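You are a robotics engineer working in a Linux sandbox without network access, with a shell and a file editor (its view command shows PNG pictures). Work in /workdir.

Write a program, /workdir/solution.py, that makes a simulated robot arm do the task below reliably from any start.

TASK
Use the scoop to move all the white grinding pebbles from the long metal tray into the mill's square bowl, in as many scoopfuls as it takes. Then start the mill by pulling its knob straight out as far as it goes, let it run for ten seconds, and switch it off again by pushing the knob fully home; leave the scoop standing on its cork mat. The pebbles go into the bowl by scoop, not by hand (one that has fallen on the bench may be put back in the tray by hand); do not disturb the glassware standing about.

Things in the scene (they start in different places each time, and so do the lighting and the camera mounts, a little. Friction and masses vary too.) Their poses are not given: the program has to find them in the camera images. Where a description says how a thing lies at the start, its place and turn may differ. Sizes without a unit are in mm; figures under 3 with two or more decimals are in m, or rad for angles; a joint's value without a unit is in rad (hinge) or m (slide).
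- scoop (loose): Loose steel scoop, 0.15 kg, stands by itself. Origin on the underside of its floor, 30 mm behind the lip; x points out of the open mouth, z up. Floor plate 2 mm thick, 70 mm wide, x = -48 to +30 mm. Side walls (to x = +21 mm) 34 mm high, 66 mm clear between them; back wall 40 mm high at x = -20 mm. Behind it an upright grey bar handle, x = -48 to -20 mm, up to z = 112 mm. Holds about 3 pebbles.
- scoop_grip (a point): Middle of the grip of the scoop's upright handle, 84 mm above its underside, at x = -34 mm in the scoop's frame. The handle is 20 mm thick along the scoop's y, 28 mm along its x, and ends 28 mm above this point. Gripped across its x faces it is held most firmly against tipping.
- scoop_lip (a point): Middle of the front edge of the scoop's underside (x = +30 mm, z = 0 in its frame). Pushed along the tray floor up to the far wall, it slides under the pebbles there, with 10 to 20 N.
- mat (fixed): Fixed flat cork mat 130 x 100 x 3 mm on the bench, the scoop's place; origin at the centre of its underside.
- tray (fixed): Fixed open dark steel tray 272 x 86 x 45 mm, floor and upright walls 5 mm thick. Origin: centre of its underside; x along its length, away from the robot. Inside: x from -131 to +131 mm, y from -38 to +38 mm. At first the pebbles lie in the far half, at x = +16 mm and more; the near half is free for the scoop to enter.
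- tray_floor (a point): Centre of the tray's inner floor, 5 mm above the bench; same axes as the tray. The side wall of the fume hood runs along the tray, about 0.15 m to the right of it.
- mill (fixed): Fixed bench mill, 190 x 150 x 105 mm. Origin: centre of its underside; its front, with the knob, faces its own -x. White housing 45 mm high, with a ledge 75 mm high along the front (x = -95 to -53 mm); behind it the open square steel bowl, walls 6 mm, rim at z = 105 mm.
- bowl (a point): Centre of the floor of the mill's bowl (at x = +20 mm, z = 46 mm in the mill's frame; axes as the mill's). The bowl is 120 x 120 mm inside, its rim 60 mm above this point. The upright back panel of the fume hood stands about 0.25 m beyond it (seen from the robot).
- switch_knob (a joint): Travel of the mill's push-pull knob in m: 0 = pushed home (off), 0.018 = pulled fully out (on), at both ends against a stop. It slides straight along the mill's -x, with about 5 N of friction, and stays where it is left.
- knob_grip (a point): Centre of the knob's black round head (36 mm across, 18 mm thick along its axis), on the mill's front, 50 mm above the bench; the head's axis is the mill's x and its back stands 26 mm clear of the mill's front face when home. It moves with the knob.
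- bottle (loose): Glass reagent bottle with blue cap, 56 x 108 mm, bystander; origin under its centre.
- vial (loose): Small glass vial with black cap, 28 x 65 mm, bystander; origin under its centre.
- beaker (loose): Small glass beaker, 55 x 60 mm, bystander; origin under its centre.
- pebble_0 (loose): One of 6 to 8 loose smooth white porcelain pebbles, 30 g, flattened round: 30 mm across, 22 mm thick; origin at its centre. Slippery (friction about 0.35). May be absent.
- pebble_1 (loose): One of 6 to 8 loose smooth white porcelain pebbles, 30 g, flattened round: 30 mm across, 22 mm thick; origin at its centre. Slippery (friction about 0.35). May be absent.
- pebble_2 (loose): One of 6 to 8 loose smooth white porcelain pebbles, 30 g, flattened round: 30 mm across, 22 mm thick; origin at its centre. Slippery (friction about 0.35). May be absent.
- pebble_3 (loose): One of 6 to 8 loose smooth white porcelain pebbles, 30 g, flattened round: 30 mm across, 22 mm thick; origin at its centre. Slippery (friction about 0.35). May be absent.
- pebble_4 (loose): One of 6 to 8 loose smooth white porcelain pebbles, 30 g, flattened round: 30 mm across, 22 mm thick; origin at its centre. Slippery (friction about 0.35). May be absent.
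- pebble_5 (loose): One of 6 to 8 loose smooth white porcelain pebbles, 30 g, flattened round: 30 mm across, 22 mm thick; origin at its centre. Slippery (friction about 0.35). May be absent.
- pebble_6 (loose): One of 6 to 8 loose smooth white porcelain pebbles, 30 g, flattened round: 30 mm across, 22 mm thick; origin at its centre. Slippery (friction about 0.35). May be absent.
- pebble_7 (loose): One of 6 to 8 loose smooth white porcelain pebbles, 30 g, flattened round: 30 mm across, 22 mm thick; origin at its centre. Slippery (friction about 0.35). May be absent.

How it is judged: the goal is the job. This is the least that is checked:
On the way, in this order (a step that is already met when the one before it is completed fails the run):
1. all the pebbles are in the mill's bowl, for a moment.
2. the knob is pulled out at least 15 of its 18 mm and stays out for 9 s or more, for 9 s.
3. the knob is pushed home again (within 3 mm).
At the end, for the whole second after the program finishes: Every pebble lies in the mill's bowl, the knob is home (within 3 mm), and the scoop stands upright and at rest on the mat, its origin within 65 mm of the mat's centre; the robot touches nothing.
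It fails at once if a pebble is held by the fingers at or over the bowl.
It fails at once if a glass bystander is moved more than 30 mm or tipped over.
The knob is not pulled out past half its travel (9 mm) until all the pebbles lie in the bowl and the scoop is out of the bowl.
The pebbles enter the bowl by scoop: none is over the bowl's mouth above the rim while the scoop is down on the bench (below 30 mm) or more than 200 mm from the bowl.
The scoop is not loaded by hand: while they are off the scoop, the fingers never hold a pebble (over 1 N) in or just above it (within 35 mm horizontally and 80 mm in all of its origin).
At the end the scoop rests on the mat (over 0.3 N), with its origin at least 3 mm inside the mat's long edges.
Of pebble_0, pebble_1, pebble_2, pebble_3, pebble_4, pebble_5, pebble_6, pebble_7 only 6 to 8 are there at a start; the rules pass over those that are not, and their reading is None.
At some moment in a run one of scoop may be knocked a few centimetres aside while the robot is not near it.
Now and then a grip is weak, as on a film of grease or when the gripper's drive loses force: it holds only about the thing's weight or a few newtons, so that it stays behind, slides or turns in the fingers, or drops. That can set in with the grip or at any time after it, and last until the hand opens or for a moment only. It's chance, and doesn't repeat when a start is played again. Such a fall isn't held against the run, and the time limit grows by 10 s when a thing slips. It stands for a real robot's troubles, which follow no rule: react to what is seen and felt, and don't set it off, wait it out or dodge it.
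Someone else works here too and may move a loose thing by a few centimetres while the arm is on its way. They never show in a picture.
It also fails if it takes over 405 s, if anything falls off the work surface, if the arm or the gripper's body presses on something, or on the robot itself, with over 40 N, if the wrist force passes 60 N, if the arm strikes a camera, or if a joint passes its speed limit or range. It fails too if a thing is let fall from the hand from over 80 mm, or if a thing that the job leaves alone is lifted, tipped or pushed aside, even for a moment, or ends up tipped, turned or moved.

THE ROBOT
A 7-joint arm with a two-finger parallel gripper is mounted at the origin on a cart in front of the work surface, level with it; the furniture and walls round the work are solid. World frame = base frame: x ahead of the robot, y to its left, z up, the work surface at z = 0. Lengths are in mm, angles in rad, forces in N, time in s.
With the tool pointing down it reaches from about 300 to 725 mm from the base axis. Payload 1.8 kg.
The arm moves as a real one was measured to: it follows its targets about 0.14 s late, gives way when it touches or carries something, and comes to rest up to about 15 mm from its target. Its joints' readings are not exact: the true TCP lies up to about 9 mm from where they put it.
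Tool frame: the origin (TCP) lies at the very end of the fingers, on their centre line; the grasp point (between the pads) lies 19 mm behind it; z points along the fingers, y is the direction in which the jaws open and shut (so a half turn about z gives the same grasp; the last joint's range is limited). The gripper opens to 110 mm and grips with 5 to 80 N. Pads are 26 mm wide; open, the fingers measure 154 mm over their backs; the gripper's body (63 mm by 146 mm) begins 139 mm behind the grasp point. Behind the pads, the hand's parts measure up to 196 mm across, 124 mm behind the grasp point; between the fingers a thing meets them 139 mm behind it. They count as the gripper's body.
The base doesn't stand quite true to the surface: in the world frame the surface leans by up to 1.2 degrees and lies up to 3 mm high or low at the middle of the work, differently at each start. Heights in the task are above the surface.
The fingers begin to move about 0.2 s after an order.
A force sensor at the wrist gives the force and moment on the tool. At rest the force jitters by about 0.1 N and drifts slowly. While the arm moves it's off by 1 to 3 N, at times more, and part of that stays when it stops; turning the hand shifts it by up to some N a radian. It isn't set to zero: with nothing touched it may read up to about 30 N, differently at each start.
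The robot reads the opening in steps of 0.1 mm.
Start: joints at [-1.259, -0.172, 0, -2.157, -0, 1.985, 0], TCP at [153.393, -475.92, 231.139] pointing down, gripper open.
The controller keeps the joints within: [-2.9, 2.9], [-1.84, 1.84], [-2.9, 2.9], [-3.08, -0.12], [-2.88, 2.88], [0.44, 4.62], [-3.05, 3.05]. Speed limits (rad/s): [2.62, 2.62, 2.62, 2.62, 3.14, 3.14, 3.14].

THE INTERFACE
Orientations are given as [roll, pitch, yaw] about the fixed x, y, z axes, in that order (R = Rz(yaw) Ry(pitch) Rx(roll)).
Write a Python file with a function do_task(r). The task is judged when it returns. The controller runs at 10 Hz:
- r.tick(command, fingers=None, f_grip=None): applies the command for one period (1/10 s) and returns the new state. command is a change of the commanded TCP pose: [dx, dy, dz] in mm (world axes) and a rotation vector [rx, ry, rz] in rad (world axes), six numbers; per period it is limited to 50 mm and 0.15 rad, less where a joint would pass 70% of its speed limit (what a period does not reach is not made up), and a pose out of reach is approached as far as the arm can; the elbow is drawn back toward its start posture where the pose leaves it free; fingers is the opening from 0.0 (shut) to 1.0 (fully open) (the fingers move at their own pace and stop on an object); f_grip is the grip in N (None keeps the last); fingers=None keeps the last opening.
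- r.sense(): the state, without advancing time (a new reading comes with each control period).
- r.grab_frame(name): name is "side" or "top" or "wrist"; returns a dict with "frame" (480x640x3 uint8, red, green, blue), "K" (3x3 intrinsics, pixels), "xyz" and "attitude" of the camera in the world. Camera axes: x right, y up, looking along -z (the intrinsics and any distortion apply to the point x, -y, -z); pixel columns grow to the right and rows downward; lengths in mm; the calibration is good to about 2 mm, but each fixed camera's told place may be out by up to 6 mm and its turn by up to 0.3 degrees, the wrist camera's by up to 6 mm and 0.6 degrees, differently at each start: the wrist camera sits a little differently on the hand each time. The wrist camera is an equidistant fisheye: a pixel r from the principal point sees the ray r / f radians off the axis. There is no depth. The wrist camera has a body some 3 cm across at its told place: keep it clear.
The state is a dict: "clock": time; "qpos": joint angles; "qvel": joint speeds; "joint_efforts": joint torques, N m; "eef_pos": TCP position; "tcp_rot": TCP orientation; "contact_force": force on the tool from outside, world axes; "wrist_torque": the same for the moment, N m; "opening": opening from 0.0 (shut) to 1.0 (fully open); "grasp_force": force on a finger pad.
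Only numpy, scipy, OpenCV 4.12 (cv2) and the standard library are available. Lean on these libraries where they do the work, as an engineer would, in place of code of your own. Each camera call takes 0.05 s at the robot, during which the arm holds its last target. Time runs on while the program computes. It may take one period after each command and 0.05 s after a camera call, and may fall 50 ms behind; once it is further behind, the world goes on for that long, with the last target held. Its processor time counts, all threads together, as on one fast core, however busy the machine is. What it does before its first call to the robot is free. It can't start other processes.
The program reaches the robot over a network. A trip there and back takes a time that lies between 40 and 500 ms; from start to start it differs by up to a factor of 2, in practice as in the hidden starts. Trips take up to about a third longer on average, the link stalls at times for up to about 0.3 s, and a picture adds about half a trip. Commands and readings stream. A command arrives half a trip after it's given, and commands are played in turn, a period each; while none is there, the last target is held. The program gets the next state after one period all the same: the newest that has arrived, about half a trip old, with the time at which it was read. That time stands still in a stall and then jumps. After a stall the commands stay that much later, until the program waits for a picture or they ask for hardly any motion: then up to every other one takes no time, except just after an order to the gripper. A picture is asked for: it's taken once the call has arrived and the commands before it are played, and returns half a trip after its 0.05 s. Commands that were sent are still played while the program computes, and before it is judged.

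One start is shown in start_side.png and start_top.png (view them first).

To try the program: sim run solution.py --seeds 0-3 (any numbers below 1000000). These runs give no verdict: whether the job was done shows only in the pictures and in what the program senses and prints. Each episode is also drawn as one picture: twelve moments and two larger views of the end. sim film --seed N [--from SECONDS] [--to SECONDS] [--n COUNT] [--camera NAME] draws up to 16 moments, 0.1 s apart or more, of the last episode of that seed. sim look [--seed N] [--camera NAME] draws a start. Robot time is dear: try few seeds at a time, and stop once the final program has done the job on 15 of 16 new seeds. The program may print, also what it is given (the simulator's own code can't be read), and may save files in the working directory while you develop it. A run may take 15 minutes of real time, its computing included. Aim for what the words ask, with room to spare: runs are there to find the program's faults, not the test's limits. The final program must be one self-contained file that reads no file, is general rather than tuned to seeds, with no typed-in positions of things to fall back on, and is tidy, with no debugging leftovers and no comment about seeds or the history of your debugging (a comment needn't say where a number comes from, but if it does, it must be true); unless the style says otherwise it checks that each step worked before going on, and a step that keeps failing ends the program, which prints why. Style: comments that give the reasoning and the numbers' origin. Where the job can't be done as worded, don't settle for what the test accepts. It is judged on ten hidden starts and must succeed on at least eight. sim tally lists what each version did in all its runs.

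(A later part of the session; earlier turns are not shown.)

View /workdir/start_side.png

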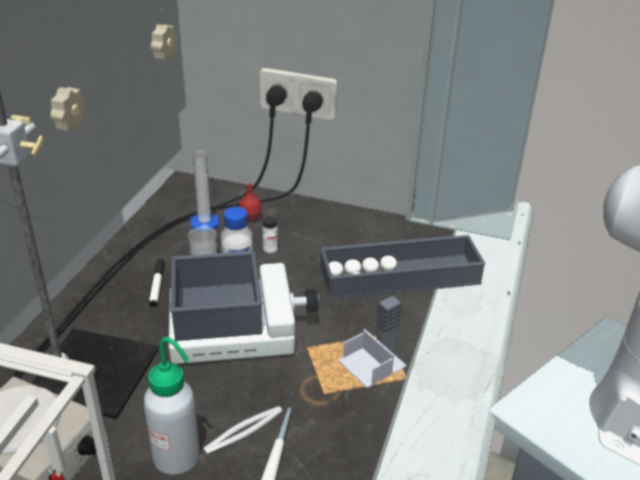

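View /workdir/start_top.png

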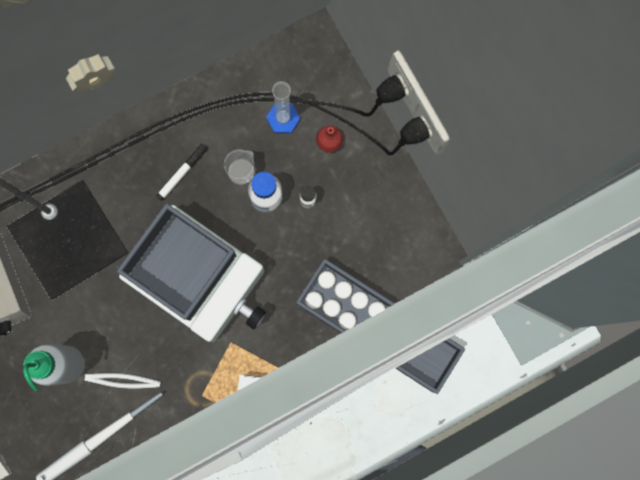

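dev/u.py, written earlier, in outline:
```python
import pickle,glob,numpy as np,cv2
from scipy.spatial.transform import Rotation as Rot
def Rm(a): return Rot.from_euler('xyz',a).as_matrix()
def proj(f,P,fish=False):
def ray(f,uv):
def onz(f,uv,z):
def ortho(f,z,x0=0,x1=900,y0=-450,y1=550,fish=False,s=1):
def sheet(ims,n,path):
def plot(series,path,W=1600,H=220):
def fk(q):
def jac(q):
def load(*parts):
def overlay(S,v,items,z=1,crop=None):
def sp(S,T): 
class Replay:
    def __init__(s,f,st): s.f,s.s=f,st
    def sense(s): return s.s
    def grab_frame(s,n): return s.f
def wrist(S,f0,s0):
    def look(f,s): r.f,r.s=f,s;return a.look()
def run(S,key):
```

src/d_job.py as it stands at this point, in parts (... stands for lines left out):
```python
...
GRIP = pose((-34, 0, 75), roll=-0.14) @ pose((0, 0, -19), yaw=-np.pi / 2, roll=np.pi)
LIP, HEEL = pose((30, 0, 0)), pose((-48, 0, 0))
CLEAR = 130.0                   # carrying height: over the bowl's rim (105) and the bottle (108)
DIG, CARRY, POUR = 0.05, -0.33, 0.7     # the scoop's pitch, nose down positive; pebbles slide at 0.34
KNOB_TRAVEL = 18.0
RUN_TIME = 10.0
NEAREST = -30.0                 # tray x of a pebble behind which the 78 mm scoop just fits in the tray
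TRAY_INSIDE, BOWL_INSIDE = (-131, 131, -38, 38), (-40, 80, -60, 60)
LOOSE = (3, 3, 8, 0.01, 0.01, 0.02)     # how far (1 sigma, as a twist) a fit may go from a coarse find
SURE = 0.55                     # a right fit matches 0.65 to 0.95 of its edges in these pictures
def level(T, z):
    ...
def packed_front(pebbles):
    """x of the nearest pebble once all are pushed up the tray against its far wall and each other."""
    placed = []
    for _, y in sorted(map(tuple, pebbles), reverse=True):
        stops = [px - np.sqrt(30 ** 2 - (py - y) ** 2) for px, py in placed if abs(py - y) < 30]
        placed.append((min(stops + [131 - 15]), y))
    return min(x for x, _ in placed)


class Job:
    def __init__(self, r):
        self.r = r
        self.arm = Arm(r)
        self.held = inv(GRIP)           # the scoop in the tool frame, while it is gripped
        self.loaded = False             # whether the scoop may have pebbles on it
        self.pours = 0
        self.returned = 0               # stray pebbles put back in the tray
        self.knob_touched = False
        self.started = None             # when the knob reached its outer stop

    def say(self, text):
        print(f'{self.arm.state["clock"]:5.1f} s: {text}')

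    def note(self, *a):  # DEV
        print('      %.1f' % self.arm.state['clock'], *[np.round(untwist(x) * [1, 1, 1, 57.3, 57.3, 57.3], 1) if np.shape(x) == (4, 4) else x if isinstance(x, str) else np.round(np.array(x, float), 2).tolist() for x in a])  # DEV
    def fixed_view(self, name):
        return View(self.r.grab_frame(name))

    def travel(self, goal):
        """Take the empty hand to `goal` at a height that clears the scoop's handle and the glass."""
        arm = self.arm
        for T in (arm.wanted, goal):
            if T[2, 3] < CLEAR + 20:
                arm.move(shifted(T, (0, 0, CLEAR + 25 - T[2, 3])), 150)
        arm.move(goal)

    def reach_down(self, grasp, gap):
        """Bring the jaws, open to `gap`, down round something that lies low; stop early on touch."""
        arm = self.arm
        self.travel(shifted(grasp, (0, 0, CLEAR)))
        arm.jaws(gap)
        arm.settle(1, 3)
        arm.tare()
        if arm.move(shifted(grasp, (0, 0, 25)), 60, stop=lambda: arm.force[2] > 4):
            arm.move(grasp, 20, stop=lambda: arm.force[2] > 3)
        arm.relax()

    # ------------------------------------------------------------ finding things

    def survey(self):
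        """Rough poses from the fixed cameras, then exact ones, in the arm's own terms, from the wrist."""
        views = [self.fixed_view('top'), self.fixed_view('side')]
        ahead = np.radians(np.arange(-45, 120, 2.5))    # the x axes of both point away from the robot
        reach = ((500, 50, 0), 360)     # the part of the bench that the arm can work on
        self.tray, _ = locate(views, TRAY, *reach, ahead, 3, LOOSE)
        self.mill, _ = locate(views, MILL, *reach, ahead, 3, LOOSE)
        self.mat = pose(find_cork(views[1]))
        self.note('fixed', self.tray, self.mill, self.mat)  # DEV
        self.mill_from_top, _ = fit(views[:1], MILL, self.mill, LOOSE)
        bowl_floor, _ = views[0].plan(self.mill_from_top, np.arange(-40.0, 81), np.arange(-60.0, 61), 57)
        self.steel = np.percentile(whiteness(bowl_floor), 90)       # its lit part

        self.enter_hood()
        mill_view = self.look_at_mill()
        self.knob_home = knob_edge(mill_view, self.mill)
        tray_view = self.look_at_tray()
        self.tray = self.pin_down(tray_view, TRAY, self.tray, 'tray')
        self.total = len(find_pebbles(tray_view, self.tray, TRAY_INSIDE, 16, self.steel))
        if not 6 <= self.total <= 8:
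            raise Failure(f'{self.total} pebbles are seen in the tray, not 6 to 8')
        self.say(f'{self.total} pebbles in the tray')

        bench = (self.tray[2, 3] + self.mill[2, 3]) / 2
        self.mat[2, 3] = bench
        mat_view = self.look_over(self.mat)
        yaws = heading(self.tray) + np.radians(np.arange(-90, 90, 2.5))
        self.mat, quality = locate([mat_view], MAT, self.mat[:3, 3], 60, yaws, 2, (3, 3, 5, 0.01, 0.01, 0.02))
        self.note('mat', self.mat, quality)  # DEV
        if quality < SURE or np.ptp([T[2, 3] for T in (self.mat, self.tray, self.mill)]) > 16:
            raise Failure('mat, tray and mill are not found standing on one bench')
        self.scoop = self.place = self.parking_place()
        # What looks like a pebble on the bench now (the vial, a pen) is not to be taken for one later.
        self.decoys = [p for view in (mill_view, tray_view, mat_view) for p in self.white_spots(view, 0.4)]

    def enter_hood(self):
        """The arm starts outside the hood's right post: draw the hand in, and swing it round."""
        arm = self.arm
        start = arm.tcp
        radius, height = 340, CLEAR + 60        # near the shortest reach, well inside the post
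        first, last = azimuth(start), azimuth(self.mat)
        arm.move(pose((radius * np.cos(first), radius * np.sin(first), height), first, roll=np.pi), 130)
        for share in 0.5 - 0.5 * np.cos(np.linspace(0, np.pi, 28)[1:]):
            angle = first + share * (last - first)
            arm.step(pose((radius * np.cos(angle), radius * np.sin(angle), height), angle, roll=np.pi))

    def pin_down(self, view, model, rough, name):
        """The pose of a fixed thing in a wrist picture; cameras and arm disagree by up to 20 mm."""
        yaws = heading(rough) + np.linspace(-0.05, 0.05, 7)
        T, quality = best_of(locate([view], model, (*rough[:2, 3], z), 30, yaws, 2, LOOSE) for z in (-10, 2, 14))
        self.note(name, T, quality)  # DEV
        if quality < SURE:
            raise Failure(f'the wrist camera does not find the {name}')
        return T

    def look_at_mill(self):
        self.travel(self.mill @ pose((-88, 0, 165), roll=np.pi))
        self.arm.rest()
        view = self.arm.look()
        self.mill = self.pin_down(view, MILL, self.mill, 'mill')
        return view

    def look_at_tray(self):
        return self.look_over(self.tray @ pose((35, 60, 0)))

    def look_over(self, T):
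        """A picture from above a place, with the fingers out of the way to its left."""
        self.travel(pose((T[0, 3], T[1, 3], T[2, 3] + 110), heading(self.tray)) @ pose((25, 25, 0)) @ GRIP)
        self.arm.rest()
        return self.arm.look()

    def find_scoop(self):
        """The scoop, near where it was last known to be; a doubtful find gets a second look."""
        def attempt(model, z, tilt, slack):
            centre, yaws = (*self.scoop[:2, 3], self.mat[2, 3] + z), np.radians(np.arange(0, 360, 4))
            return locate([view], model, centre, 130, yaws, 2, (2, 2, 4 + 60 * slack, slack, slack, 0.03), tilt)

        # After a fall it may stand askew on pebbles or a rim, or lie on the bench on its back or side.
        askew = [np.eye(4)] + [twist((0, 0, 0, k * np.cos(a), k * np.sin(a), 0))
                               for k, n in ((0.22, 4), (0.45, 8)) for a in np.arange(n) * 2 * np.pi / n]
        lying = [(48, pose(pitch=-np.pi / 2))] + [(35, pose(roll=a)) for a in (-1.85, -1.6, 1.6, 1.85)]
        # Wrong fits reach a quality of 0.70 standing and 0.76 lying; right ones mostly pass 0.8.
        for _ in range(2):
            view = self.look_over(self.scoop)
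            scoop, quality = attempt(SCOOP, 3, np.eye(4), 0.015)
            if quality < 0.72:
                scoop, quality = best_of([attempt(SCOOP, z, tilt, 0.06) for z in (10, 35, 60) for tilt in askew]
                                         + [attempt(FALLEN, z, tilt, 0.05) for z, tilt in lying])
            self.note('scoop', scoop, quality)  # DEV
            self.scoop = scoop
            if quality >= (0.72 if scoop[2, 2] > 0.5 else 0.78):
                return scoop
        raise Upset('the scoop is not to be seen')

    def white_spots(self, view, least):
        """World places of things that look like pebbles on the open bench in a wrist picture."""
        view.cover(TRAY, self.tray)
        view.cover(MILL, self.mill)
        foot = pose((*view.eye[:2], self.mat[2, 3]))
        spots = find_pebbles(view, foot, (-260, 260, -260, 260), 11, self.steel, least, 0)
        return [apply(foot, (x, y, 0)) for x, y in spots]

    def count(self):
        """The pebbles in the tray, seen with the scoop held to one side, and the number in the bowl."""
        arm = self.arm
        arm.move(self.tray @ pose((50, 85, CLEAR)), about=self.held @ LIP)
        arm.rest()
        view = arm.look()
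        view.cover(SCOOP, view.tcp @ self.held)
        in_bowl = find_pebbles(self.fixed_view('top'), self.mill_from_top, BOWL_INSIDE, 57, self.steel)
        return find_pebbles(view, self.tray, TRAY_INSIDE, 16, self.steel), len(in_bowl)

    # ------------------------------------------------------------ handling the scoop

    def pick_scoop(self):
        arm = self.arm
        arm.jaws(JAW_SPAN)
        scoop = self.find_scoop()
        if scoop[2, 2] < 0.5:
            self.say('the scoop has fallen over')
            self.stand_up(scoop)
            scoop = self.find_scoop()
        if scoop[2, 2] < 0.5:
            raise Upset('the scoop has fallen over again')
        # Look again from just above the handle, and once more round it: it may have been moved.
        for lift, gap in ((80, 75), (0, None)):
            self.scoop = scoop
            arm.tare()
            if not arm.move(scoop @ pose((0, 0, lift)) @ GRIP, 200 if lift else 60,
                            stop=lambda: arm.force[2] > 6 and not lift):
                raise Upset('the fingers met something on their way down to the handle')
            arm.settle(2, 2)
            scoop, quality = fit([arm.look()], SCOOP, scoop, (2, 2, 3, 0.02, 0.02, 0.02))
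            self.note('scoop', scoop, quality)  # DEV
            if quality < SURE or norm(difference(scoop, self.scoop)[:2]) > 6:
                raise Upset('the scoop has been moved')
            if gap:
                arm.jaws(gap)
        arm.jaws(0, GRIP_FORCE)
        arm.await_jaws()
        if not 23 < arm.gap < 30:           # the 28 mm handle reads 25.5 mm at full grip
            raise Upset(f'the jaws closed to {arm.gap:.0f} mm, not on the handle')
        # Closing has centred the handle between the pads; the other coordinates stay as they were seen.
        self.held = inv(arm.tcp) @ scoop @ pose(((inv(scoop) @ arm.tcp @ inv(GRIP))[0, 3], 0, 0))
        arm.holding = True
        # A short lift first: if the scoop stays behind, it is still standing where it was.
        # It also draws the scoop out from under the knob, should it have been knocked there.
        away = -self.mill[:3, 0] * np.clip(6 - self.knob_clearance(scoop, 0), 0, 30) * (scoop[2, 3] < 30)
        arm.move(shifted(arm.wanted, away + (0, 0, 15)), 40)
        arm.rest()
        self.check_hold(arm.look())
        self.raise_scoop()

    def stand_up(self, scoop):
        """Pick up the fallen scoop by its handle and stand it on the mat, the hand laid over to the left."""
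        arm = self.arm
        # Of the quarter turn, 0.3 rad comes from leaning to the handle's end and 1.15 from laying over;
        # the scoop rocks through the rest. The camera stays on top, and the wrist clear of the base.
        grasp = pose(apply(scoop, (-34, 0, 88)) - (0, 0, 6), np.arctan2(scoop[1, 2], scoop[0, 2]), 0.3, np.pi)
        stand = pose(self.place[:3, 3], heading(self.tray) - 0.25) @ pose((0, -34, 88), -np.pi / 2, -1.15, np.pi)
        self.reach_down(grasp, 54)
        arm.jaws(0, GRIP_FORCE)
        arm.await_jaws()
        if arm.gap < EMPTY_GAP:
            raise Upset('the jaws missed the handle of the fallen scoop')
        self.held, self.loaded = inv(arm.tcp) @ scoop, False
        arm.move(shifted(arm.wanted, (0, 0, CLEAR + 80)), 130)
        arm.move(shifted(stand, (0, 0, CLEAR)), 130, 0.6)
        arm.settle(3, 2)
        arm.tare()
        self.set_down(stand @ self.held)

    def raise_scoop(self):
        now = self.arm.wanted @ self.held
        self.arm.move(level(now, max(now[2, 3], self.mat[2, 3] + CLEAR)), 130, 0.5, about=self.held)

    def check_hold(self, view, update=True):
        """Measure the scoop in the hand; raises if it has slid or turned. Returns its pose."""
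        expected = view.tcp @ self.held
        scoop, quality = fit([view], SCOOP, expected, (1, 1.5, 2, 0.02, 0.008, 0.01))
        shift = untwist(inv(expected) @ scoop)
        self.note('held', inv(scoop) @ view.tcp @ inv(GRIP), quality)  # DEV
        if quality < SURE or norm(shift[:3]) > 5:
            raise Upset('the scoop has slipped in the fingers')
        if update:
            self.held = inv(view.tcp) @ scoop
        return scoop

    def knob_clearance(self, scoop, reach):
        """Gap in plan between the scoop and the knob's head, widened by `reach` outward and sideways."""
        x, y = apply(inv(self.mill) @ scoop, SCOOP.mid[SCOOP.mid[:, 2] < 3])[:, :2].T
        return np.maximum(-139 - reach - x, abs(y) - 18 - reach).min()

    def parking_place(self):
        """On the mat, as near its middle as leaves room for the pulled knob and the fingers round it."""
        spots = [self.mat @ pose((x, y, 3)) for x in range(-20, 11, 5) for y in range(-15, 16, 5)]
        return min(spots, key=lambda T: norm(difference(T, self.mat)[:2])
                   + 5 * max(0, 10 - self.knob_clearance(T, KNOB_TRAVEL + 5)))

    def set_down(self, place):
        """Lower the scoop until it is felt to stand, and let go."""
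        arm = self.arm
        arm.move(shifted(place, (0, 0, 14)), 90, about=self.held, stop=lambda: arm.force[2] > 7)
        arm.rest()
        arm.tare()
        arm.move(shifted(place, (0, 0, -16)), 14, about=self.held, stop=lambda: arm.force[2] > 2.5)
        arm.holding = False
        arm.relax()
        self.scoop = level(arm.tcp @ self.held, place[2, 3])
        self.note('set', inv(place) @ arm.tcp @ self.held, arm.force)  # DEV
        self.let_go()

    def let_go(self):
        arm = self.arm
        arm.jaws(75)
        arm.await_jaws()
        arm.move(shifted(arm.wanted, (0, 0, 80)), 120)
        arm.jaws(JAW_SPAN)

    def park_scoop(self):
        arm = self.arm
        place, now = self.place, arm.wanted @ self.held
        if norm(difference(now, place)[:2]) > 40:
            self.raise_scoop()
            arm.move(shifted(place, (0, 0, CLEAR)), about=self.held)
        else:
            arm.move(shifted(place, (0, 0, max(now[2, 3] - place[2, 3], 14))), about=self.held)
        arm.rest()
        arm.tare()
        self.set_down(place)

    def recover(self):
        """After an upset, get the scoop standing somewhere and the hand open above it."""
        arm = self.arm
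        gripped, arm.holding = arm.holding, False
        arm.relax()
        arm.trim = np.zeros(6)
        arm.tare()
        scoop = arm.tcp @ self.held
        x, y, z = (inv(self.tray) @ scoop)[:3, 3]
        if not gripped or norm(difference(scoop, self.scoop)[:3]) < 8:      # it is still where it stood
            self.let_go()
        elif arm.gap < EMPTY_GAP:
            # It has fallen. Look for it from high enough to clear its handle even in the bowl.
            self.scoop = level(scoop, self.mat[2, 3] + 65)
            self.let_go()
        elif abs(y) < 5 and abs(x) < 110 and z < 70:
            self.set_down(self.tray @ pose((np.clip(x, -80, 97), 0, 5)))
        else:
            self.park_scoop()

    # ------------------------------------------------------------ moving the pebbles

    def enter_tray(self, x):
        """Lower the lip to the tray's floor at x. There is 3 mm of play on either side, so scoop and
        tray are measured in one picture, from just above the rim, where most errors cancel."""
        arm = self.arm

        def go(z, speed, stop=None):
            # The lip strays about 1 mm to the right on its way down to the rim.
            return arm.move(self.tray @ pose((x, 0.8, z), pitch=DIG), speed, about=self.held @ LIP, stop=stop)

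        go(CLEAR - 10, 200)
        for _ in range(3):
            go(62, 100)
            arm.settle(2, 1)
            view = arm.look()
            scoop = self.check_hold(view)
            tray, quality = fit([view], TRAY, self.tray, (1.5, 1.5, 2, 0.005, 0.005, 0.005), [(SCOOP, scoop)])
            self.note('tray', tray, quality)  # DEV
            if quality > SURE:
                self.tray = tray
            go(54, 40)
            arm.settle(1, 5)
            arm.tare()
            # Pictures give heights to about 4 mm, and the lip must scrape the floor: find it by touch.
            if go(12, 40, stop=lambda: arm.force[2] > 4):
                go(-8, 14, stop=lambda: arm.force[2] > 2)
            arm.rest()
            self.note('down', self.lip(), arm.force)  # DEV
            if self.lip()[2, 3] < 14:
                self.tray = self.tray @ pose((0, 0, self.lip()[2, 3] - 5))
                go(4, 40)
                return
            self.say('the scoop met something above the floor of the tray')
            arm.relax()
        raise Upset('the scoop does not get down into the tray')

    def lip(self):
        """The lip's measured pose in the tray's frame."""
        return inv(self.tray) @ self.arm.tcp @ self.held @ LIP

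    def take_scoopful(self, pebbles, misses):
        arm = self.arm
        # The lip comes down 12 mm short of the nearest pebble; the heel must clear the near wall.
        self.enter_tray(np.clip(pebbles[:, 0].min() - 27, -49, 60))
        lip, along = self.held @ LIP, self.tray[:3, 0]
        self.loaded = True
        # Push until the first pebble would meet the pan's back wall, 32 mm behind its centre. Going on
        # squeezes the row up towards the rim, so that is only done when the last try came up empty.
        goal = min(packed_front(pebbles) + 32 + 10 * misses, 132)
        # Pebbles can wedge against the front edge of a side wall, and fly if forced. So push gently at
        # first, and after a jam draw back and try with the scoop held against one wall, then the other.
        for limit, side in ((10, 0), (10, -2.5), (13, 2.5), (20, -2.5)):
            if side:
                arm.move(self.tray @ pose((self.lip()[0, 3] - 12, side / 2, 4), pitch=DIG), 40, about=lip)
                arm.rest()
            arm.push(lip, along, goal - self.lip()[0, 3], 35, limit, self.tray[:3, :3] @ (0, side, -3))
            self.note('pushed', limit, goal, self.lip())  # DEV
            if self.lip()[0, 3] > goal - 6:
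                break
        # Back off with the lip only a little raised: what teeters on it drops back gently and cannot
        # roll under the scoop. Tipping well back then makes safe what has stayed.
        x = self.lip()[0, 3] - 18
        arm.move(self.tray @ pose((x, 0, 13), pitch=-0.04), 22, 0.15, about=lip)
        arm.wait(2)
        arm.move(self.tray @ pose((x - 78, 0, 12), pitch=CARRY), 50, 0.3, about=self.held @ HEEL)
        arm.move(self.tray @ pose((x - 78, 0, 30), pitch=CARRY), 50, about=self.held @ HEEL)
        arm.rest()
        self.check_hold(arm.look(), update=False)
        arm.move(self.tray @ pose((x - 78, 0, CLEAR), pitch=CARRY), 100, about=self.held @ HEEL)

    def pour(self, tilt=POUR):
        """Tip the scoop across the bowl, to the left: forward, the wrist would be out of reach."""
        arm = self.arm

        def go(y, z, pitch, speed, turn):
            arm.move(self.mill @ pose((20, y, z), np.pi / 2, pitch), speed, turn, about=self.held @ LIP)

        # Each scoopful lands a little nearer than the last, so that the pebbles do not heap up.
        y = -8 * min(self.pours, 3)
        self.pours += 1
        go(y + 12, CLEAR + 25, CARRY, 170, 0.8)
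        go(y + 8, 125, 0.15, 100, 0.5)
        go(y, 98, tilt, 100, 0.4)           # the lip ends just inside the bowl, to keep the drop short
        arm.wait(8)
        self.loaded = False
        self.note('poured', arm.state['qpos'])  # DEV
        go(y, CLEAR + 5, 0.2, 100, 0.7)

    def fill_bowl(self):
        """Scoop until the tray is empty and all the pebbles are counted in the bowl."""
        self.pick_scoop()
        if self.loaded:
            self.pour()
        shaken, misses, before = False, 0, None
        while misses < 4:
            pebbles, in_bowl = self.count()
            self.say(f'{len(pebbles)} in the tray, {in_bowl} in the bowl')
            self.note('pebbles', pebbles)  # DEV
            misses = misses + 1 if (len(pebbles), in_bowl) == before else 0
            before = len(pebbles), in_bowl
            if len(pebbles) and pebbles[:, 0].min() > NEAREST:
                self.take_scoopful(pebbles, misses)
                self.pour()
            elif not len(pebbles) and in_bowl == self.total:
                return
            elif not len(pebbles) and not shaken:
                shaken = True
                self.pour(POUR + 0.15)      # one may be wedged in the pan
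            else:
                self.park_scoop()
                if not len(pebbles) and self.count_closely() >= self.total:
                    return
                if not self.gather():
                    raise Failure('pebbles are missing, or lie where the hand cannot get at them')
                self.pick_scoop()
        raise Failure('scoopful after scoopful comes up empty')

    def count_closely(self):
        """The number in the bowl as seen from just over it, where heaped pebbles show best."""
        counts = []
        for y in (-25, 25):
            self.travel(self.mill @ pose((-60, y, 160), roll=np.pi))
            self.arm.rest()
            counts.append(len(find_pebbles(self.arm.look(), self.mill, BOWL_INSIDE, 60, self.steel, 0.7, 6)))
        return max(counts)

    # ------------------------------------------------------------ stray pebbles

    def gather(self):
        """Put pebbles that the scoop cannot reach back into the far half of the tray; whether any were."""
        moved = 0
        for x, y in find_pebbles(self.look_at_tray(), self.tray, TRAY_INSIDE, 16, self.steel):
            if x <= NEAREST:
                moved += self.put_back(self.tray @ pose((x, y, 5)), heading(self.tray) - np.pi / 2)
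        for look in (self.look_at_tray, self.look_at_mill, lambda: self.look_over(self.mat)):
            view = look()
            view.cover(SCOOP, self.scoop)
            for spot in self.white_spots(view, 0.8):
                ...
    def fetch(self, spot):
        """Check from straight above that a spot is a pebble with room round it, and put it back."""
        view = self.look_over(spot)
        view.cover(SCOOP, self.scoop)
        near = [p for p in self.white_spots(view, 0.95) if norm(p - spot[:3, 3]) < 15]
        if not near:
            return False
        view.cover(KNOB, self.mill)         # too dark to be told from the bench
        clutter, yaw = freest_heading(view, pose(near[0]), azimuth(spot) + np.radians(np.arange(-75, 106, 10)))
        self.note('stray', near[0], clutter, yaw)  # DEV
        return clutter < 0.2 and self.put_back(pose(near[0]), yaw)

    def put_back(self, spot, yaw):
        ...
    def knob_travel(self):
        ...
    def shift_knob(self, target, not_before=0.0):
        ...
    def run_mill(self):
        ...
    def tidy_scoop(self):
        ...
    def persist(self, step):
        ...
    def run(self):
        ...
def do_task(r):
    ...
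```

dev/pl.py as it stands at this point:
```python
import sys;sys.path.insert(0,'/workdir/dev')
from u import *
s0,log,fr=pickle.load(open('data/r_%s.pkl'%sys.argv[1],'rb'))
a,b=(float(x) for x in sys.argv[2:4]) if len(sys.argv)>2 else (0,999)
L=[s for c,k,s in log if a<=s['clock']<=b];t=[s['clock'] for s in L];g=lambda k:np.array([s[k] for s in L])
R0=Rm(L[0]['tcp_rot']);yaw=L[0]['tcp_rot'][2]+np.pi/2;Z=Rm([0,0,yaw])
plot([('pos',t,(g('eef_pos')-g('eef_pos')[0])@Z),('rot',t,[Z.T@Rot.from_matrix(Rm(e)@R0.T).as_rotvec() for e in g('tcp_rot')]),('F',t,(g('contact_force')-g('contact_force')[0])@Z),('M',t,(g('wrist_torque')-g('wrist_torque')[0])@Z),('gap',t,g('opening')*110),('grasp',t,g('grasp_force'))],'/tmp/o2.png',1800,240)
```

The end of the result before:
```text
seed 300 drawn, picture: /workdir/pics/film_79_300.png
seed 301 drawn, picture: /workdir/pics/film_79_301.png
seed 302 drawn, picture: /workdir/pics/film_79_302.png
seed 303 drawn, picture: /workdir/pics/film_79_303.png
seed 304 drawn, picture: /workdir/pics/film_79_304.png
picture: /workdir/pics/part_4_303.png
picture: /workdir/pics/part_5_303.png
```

```bash
cd /workdir; python3 - <<'E'
import cv2,numpy as np
a=cv2.imread('pics/film_79_303.png')
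cv2.imwrite('/tmp/o.png',np.hstack([cv2.resize(a[850:980,720:860],(840,780),interpolation=cv2.INTER_CUBIC),cv2.resize(a[840:970,60:200],(840,780),interpolation=cv2.INTER_CUBIC)]))
E
```

View /tmp/o.png

View /workdir/pics/part_5_303.png

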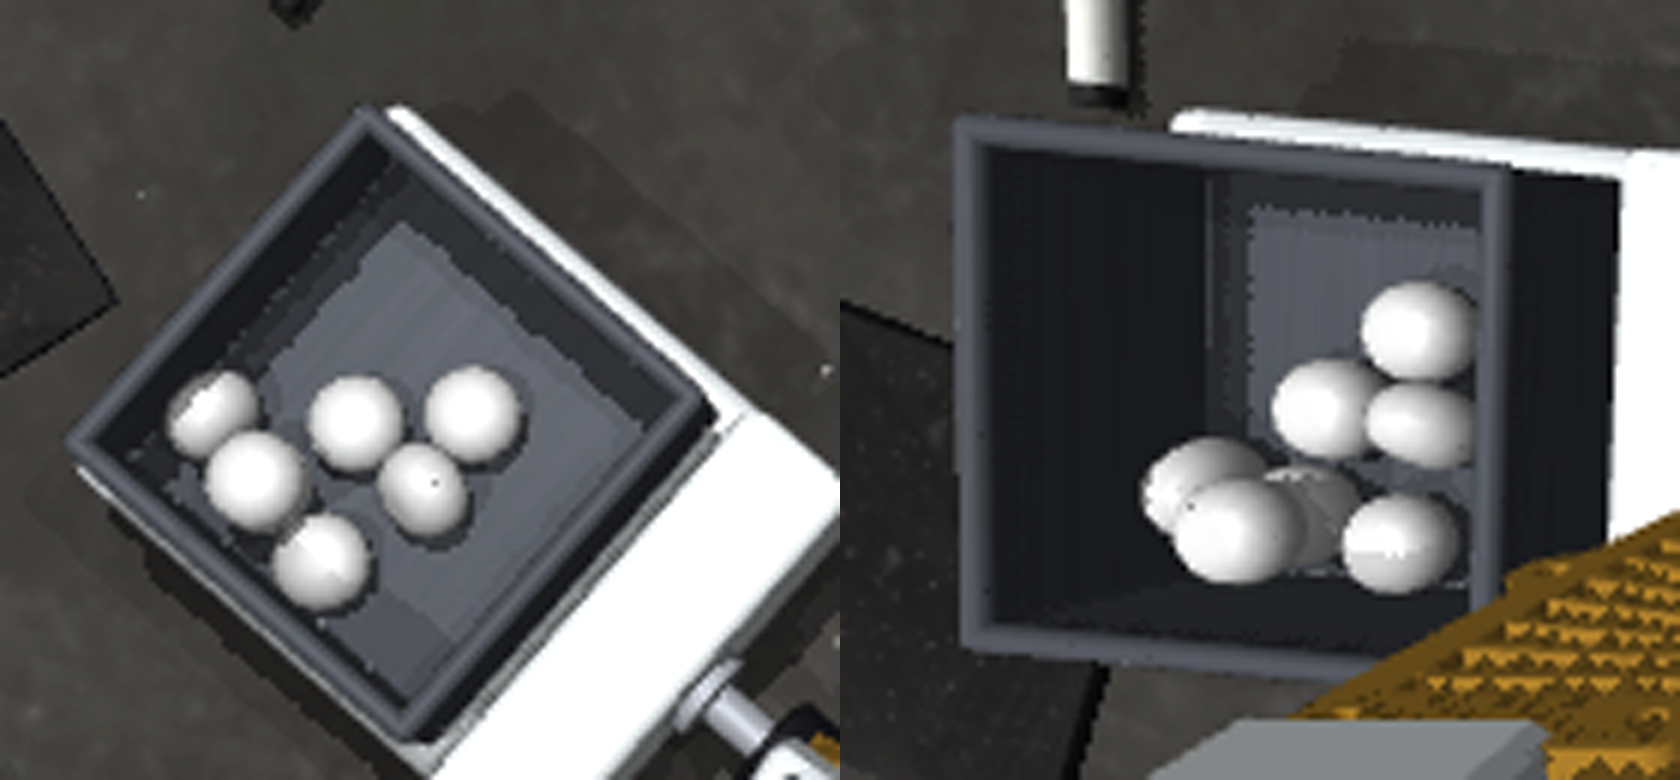

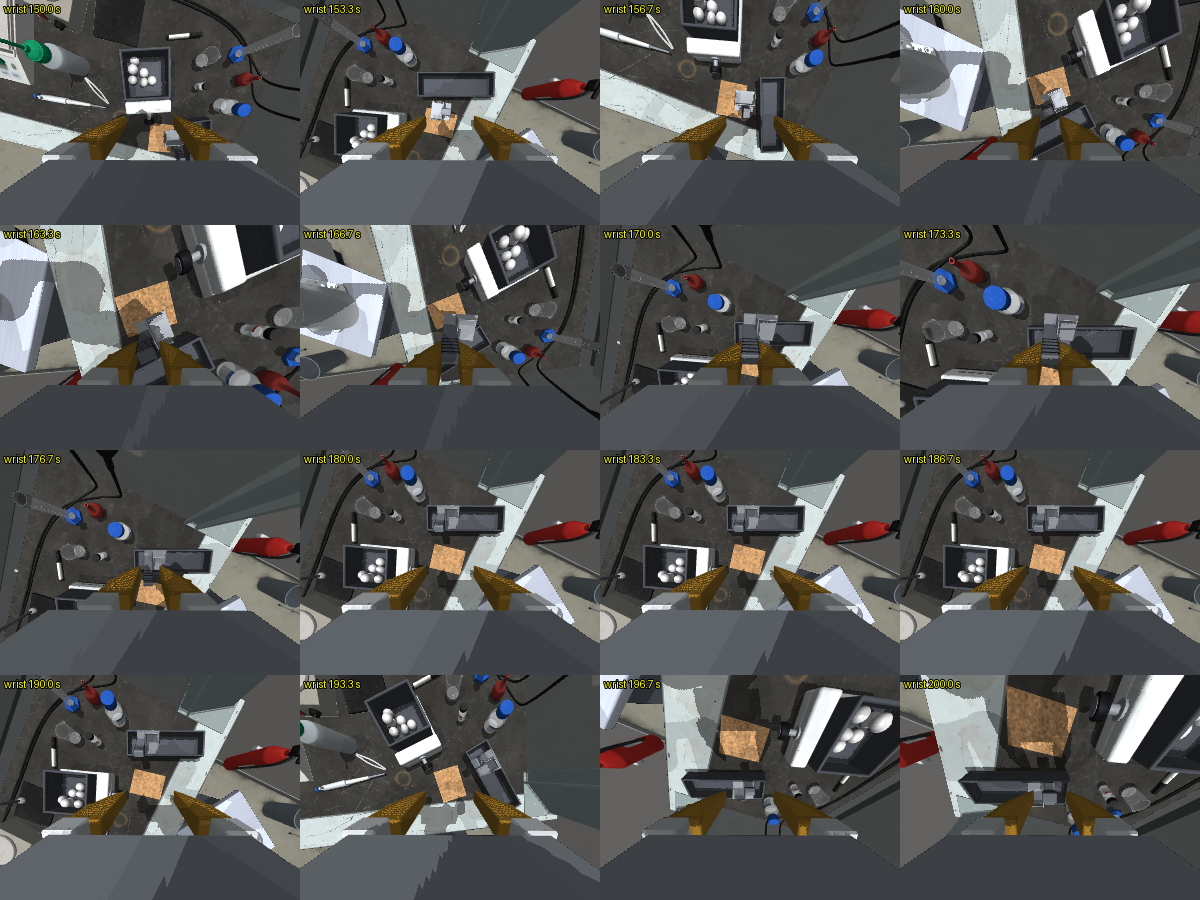

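```bash
cd /workdir; python3 - <<'E'
def rep(a,b):
    global s
    assert a in s,a
    s=s.replace(a,b)
p='src/d_job.py'; s=open(p).read()
rep('''        # Each scoopful lands a little nearer than the last, so that the pebbles do not heap up.
        y = -8 * min(self.pours, 3)
''','''        # Each scoopful lands nearer than the last, so that the pebbles spread out. At the nearest
        # the scoop's sloping floor still clears the rim by 15 mm.
        y = -17 * min(self.pours, 2)
''')
rep('''                if not len(pebbles) and self.count_closely() >= self.total:
                    return
                if not self.gather():
                    raise Failure('pebbles are missing, or lie where the hand cannot get at them')
                self.pick_scoop()
''','''                seen, raised = (0, 0) if len(pebbles) else self.count_closely()
                if seen < self.total and self.gather():
                    self.pick_scoop()
                    continue
                # With tray and bench bare, a pebble that is not seen may lie under a raised one.
                self.say(f'{seen} seen in the bowl from close by, {raised} of them lying on others')
                if seen + raised < self.total:
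                    raise Failure('pebbles are missing, or lie where the hand cannot get at them')
                return
''')
old=s[s.index("    def count_closely"):s.index("    # ------------------------------------------------------------ stray")]
rep(old,'''    def count_closely(self):
        """From two places just over the bowl: the pebbles seen in it, and how many lie on others."""
        found = []
        for y in (-50, 50):
            self.travel(self.mill @ pose((-60, y, 160), roll=np.pi))
            self.arm.rest()
            found.append(find_pebbles(self.arm.look(), self.mill, BOWL_INSIDE, 60, self.steel, 0.7, 6))
        right, left = found
        self.note('close', right, left)  # DEV
        if not len(right) or not len(left):
            return 0, 0
        # Between the two pictures a pebble 20 mm higher than the rest seems to move 8 mm further.
        parallax = np.array([(p - left[norm(left - p - (0, -3), axis=1).argmin()])[1] for p in right])
        return max(len(right), len(left)), int((parallax > np.median(parallax) + 3.5).sum())

''')
rep('''        view = self.look_over(spot)
        view.cover(SCOOP''','''        if norm(difference(spot, self.scoop)[:2]) < 140:
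            self.find_scoop()               # it may have been knocked, and its steel can shine as white
        view = self.look_over(spot)
        view.cover(SCOOP''')
rep("norm(left - p - (0, -3), axis=1)","norm(left - p, axis=1)")
open(p,'w').write(s)
E
python3 - <<'E'
import sys;sys.path.insert(0,'/workdir/dev')
from u import *
S=load();V,t=run(S,'422.41');M=tw(S,495.1,356.7,6.4,.1,-.3,55.2)
for k in (26,27): print(S.apply(S.inv(M),V[k].eye).round(),S.find_pebbles(V[k],M,S.BOWL_INSIDE,60,113,.7,6).tolist())
E
cat > dev/heap.py <<'E'

# provoke a heap (every pour at one place) and force the close count and the search of the bench
_pour = Job.pour
def _p(self, *a):
    self.pours = 0; _pour(self, *a)
Job.pour = _p
_count = Job.count
def _c(self):
    p, n = _count(self); print('   true top count', n); return p, (n if len(p) else 0)
Job.count = _c
_cc = Job.count_closely
def _k(self):
    r = _cc(self); print('   closely', r); print('   gather', self.gather()); return r
Job.count_closely = _k
Job.run_mill = Job.tidy_scoop = lambda self: None
E
cat src/*.py dev/wrap.py dev/heap.py > dev/run_heap.py; sim run dev/run_heap.py --seeds 303,202 > /tmp/h.txt; cut -c1-260 /tmp/h.txt | grep -v -e held -e ' tray \[' -e down -e ' scoop \[' -e poured -e 'pebbles \['
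```

```text
[ 18. -34. 384.] [[53.0, 42.0], [-4.0, 48.0], [47.0, 10.0]]
[ 18.  20. 385.] [[-4.0, 48.0], [54.0, 41.0], [46.0, 11.0]]
seed 303: ran (156.4 s, 2.27 s of it while the program computed)
  peaks (forces smoothed over 0.04 s; joint_speed as a share of its limit): {'wrist_N': 6.8, 'joint_speed': 0.42}; upsets: ['scoop knocked at 135.8 s']
  printed:
          0.0 fixed [476.9  -1.1  -2.6  -0.5   0.6  54.5] [505.6 336.2  -4.7   0.1   0.1  49.7] [380.7 143.1   0.    0.    0.    0. ]
          8.2 mill [506.1 345.7   5.7  -0.1  -0.2  49.8] 0.83
     11.3 s: 7 pebbles in the tray
          13.4 mat [395.4 145.6   5.6  -0.   -0.   41.6] 0.99
       true top count 0
     26.8 s: 7 in the tray, 0 in the bowl
          41.0 pushed 10.0 58.02 [59.4 -0.5  4.8 -0.1  2.6 -0. ]
       true top count 1
     56.4 s: 6 in the tray, 1 in the bowl
          69.3 pushed 10.0 88.84 [93.1  1.9  4.8  0.2  2.8  0.1]
       true top count 5
     84.4 s: 2 in the tray, 5 in the bowl
          98.0 pushed 10.0 132.0 [130.7   1.5   4.9   0.1   3.1   0.2]
       true top count 7
    113.7 s: 0 in the tray, 0 in the bowl
       true top count 7
    124.6 s: 0 in the tray, 0 in the bowl
          131.8 set [ 1.8 -2.1  2.7 -0.3 -0.4  0.2] [-2.07, -0.18, 6.62]
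          139.8 close [[65.0, 37.0], [11.0, 49.0], [-20.0, 48.0], [-27.0, 20.0], [6.0, 16.0], [33.0, 6.0], [38.0, 40.0]] [[65.0, 38.0], [-27.0, 21.0], [11.0, 47.0], [-21.0, 47.0], [6.0, 18.0], [38.0, 38.0], [33.0, 7.0]]
       closely (7, 0)
          151.6 mill [505.8 346.4   5.8   0.   -0.2  49.9] 0.84
       gather False
    154.8 s: 7 seen in the bowl from close by, 0 of them lying on others
    154.8 s: done: the pebbles are in the bowl, the mill has run and is off, the scoop is on its mat
    KEY 410.58
seed 202: ran (128.85 s, 2.31 s of it while the program computed)
  peaks (forces smoothed over 0.04 s; joint_speed as a share of its limit): {'wrist_N': 5.39, 'joint_speed': 0.43}; upsets: ['scoop knocked at 108.4 s']
  printed:
          0.0 fixed [532.9  57.7  -4.4   1.1   0.1  64.5] [512.3 342.1  -5.6   0.9  -0.3  56. ] [383.1 165.4   0.    0.    0.    0. ]
          8.7 mill [512.2 345.9   6.9   0.4  -0.6  55.9] 0.71
     11.8 s: 8 pebbles in the tray
          14.4 mat [394.8 158.3   5.2   0.   -0.   53.1] 0.97
       true top count 0
     28.1 s: 8 in the tray, 0 in the bowl
          41.2 pushed 10.0 58.1 [62.5  1.4  4.6  0.1  3.1  0.1]
       true top count 4
     56.6 s: 4 in the tray, 4 in the bowl
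          70.1 pushed 10.0 118.07 [121.2   0.9   4.8  -0.2   3.    0.2]
       true top count 8
     85.6 s: 0 in the tray, 0 in the bowl
       true top count 8
     96.9 s: 0 in the tray, 0 in the bowl
          104.1 set [ 2.8 -2.6  0.5 -0.4 -0.6  0.1] [-1.95, -0.37, 6.05]
          112.6 close [[68.0, 46.0], [39.0, 49.0], [-26.0, 49.0], [-27.0, 2.0], [8.0, 48.0], [17.0, 15.0], [43.0, -29.0], [-12.0, 25.0]] [[68.0, 47.0], [44.0, -30.0], [-25.0, 49.0], [16.0, 17.0], [8.0, 49.0], [40.0, 46.0], [-29.0, 3.0], [-10.0, 24.0]]
       closely (8, 0)
          120.2 mill [512.5 346.3   7.    0.4  -1.   55.8] 0.69
       gather False
    127.3 s: 8 seen in the bowl from close by, 0 of them lying on others
    127.3 s: done: the pebbles are in the bowl, the mill has run and is off, the scoop is on its mat
    KEY 423.16
seed 202 drawn, picture: /workdir/pics/film_81_202.png
seed 303 drawn, picture: /workdir/pics/film_81_303.png
2 run
```

```bash
cd /workdir; python3 - <<'E'
p='src/d_job.py'; s=open(p).read()
a="""        # Between the two pictures a pebble 20 mm higher than the rest seems to move 8 mm further.
"""
assert a in s
s=s.replace(a,"""        # Seen from 320 mm above and 100 mm apart, a pebble 20 mm higher than the rest shifts 6.5 mm more.
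""").replace("np.median(parallax) + 3.5","np.median(parallax) + 2.5")
open(p,'w').write(s)
E
cat src/*.py | grep -v "# DEV" > solution.py; python3 -m pyflakes solution.py; md5sum solution.py; sed -n '/def fill_bowl/,/def gather/p' solution.py; sim run solution.py --seeds 400-404 > /tmp/x1.txt 2>&1; grep -v -e printed  /tmp/x1.txt | sed 's/(forces.*limit)//'
```

```text
b478fd3a1c975c14e58ee16e4ea7b5ba  solution.py
    def fill_bowl(self):
        """Scoop until the tray is empty and all the pebbles are counted in the bowl."""
        self.pick_scoop()
        if self.loaded:
            self.pour()
        shaken, misses, before = False, 0, None
        while misses < 4:
            pebbles, in_bowl = self.count()
            self.say(f'{len(pebbles)} in the tray, {in_bowl} in the bowl')
            misses = misses + 1 if (len(pebbles), in_bowl) == before else 0
            before = len(pebbles), in_bowl
            if len(pebbles) and pebbles[:, 0].min() > NEAREST:
                self.take_scoopful(pebbles, misses)
                self.pour()
            elif not len(pebbles) and in_bowl == self.total:
                return
            elif not len(pebbles) and not shaken:
                shaken = True
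                self.pour(POUR + 0.15)      # one may be wedged in the pan
            else:
                self.park_scoop()
                seen, raised = (0, 0) if len(pebbles) else self.count_closely()
                if seen < self.total and self.gather():
                    self.pick_scoop()
                    continue
                # With tray and bench bare, a pebble that is not seen may lie under a raised one.
                self.say(f'{seen} seen in the bowl from close by, {raised} of them lying on others')
                if seen + raised < self.total:
                    raise Failure('pebbles are missing, or lie where the hand cannot get at them')
                return
        raise Failure('scoopful after scoopful comes up empty')

    def count_closely(self):
        """From two places just over the bowl: the pebbles seen in it, and how many lie on others."""
        found = []
        for y in (-50, 50):
            self.travel(self.mill @ pose((-60, y, 160), roll=np.pi))
            self.arm.rest()
            found.append(find_pebbles(self.arm.look(), self.mill, BOWL_INSIDE, 60, self.steel, 0.7, 6))
        right, left = found
        if not len(right) or not len(left):
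            return 0, 0
        # Seen from 320 mm above and 100 mm apart, a pebble 20 mm higher than the rest shifts 6.5 mm more.
        parallax = np.array([(p - left[norm(left - p, axis=1).argmin()])[1] for p in right])
        return max(len(right), len(left)), int((parallax > np.median(parallax) + 2.5).sum())

    # ------------------------------------------------------------ stray pebbles

    def gather(self):
seed 400: ran (186.27 s, 1.93 s of it while the program computed)
  peaks : {'wrist_N': 16.56, 'joint_speed': 0.38}; upsets: ['scoop knocked at 131.0 s']
     11.6 s: 6 pebbles in the tray
     26.6 s: 6 in the tray, 0 in the bowl
     57.7 s: 4 in the tray, 2 in the bowl
     86.9 s: 2 in the tray, 4 in the bowl
    117.6 s: 0 in the tray, 6 in the bowl
    146.0 s: the knob is 18.2 mm out
    157.9 s: the knob is 0.0 mm out
    157.9 s: 12.1 s passed between the knob reaching one stop and the other
    163.7 s: the scoop is out of its place
    184.7 s: done: the pebbles are in the bowl, the mill has run and is off, the scoop is on its mat
seed 401: ran (128.22 s, 1.69 s of it while the program computed)
  peaks : {'wrist_N': 15.33, 'joint_speed': 0.43}
     11.1 s: 8 pebbles in the tray
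     27.2 s: 8 in the tray, 0 in the bowl
     55.4 s: 4 in the tray, 4 in the bowl
     83.4 s: 0 in the tray, 8 in the bowl
    109.6 s: the knob is 18.0 mm out
    121.5 s: the knob is 0.0 mm out
    121.5 s: 13.6 s passed between the knob reaching one stop and the other
    126.7 s: done: the pebbles are in the bowl, the mill has run and is off, the scoop is on its mat
seed 402: ran (191.35 s, 1.93 s of it while the program computed)
  peaks : {'wrist_N': 16.56, 'joint_speed': 0.36}
     10.9 s: 7 pebbles in the tray
     21.9 s: the grip on the scoop gave way
     37.9 s: 7 in the tray, 0 in the bowl
     65.6 s: 6 in the tray, 1 in the bowl
     92.6 s: 4 in the tray, 3 in the bowl
    119.6 s: 2 in the tray, 5 in the bowl
    146.8 s: 0 in the tray, 7 in the bowl
    172.9 s: the knob is 18.0 mm out
    184.5 s: the knob is -0.2 mm out
    184.5 s: 11.8 s passed between the knob reaching one stop and the other
    189.8 s: done: the pebbles are in the bowl, the mill has run and is off, the scoop is on its mat
seed 403: ran (181.97 s, 1.88 s of it while the program computed)
  peaks : {'wrist_N': 15.26, 'joint_speed': 0.4}; upsets: ['scoop knocked at 125.3 s']
     11.7 s: 7 pebbles in the tray
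     27.1 s: 7 in the tray, 0 in the bowl
     56.5 s: 5 in the tray, 2 in the bowl
     85.1 s: 2 in the tray, 5 in the bowl
    114.3 s: 0 in the tray, 7 in the bowl
    140.4 s: the knob is 18.2 mm out
    153.9 s: the knob is 0.0 mm out
    153.9 s: 11.8 s passed between the knob reaching one stop and the other
    159.6 s: the scoop is out of its place
    180.4 s: done: the pebbles are in the bowl, the mill has run and is off, the scoop is on its mat
seed 404: ran (180.07 s, 2.12 s of it while the program computed)
  peaks : {'wrist_N': 16.09, 'joint_speed': 0.42}; upsets: ['scoop knocked at 125.3 s']
     11.5 s: 8 pebbles in the tray
     25.6 s: 8 in the tray, 0 in the bowl
     55.4 s: 6 in the tray, 2 in the bowl
     84.2 s: 2 in the tray, 6 in the bowl
    112.9 s: 0 in the tray, 8 in the bowl
    140.2 s: the knob is 18.0 mm out
    152.3 s: the knob is 0.0 mm out
    152.3 s: 13.4 s passed between the knob reaching one stop and the other
    158.1 s: the scoop is out of its place
    178.5 s: done: the pebbles are in the bowl, the mill has run and is off, the scoop is on its mat
seed 400 drawn, picture: /workdir/pics/film_86_400.png
seed 401 drawn, picture: /workdir/pics/film_86_401.png
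seed 402 drawn, picture: /workdir/pics/film_86_402.png
seed 403 drawn, picture: /workdir/pics/film_86_403.png
seed 404 drawn, picture: /workdir/pics/film_86_404.png
5 run
```

```bash
cd /workdir; sim run solution.py --seeds 405-410 > /tmp/x2.txt 2>&1; grep -v -e printed  /tmp/x2.txt | sed 's/(forces.*limit)//'
```

```text
seed 405: ran (9.8 s, 0.79 s of it while the program computed)
  peaks : {'wrist_N': 1.01, 'joint_speed': 0.49}
    stopped: the knob is not to be seen
seed 406: ran (179.0 s, 2.11 s of it while the program computed)
  peaks : {'wrist_N': 15.99, 'joint_speed': 0.41}; upsets: ['scoop knocked at 125.1 s']
     11.7 s: 8 pebbles in the tray
     28.4 s: 8 in the tray, 0 in the bowl
     56.3 s: 6 in the tray, 2 in the bowl
     84.0 s: 4 in the tray, 4 in the bowl
    112.5 s: 0 in the tray, 8 in the bowl
    140.2 s: the knob is 18.0 mm out
    152.1 s: the knob is 0.0 mm out
    152.1 s: 11.8 s passed between the knob reaching one stop and the other
    157.6 s: the scoop is out of its place
    177.4 s: done: the pebbles are in the bowl, the mill has run and is off, the scoop is on its mat
seed 407: ran (210.64 s, 2.33 s of it while the program computed)
  peaks : {'wrist_N': 16.43, 'joint_speed': 0.41}; upsets: ['scoop knocked at 137.2 s']
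     12.4 s: 7 pebbles in the tray
     30.2 s: 7 in the tray, 0 in the bowl
     62.7 s: 6 in the tray, 1 in the bowl
     92.9 s: 2 in the tray, 5 in the bowl
    124.8 s: 0 in the tray, 7 in the bowl
    152.7 s: the knob is 18.0 mm out
    166.6 s: the knob is 0.0 mm out
    166.6 s: 13.5 s passed between the knob reaching one stop and the other
    172.2 s: the scoop is out of its place
    181.6 s: the grip on the scoop gave way
    186.6 s: the scoop is out of its place
    209.1 s: done: the pebbles are in the bowl, the mill has run and is off, the scoop is on its mat
seed 408: ran (156.39 s, 2.1 s of it while the program computed)
  peaks : {'wrist_N': 16.58, 'joint_speed': 0.36}; upsets: ['scoop knocked at 102.0 s']
     11.5 s: 6 pebbles in the tray
     29.2 s: 6 in the tray, 0 in the bowl
     60.5 s: 4 in the tray, 2 in the bowl
     89.6 s: 0 in the tray, 6 in the bowl
    117.3 s: the knob is 18.0 mm out
    129.1 s: the knob is 0.0 mm out
    129.1 s: 11.9 s passed between the knob reaching one stop and the other
    134.6 s: the scoop is out of its place
    154.8 s: done: the pebbles are in the bowl, the mill has run and is off, the scoop is on its mat
seed 409: ran (125.4 s, 1.8 s of it while the program computed)
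  peaks : {'wrist_N': 15.54, 'joint_speed': 0.43}
     11.1 s: 6 pebbles in the tray
     24.6 s: 6 in the tray, 0 in the bowl
     53.5 s: 4 in the tray, 2 in the bowl
     81.0 s: 0 in the tray, 6 in the bowl
    106.4 s: the knob is 18.2 mm out
    118.4 s: the knob is 0.2 mm out
    118.4 s: 11.8 s passed between the knob reaching one stop and the other
    123.9 s: done: the pebbles are in the bowl, the mill has run and is off, the scoop is on its mat
seed 410: ran (223.58 s, 2.3 s of it while the program computed)
  peaks : {'wrist_N': 15.15, 'joint_speed': 0.38}; upsets: ['scoop knocked at 168.7 s']
     11.1 s: 6 pebbles in the tray
     25.4 s: 6 in the tray, 0 in the bowl
     25.8 s: the grip on the scoop gave way
     44.1 s: the grip on the scoop gave way
     63.6 s: 6 in the tray, 0 in the bowl
     92.2 s: 5 in the tray, 1 in the bowl
    119.9 s: 4 in the tray, 2 in the bowl
    156.1 s: 0 in the tray, 6 in the bowl
    183.6 s: the knob is 18.0 mm out
    195.7 s: the knob is 0.0 mm out
    195.7 s: 12.1 s passed between the knob reaching one stop and the other
    200.8 s: the scoop is out of its place
    222.1 s: done: the pebbles are in the bowl, the mill has run and is off, the scoop is on its mat
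seed 405 drawn, picture: /workdir/pics/film_92_405.png
seed 406 drawn, picture: /workdir/pics/film_92_406.png
seed 407 drawn, picture: /workdir/pics/film_92_407.png
seed 408 drawn, picture: /workdir/pics/film_92_408.png
seed 409 drawn, picture: /workdir/pics/film_92_409.png
seed 410 drawn, picture: /workdir/pics/film_92_410.png
6 run
```

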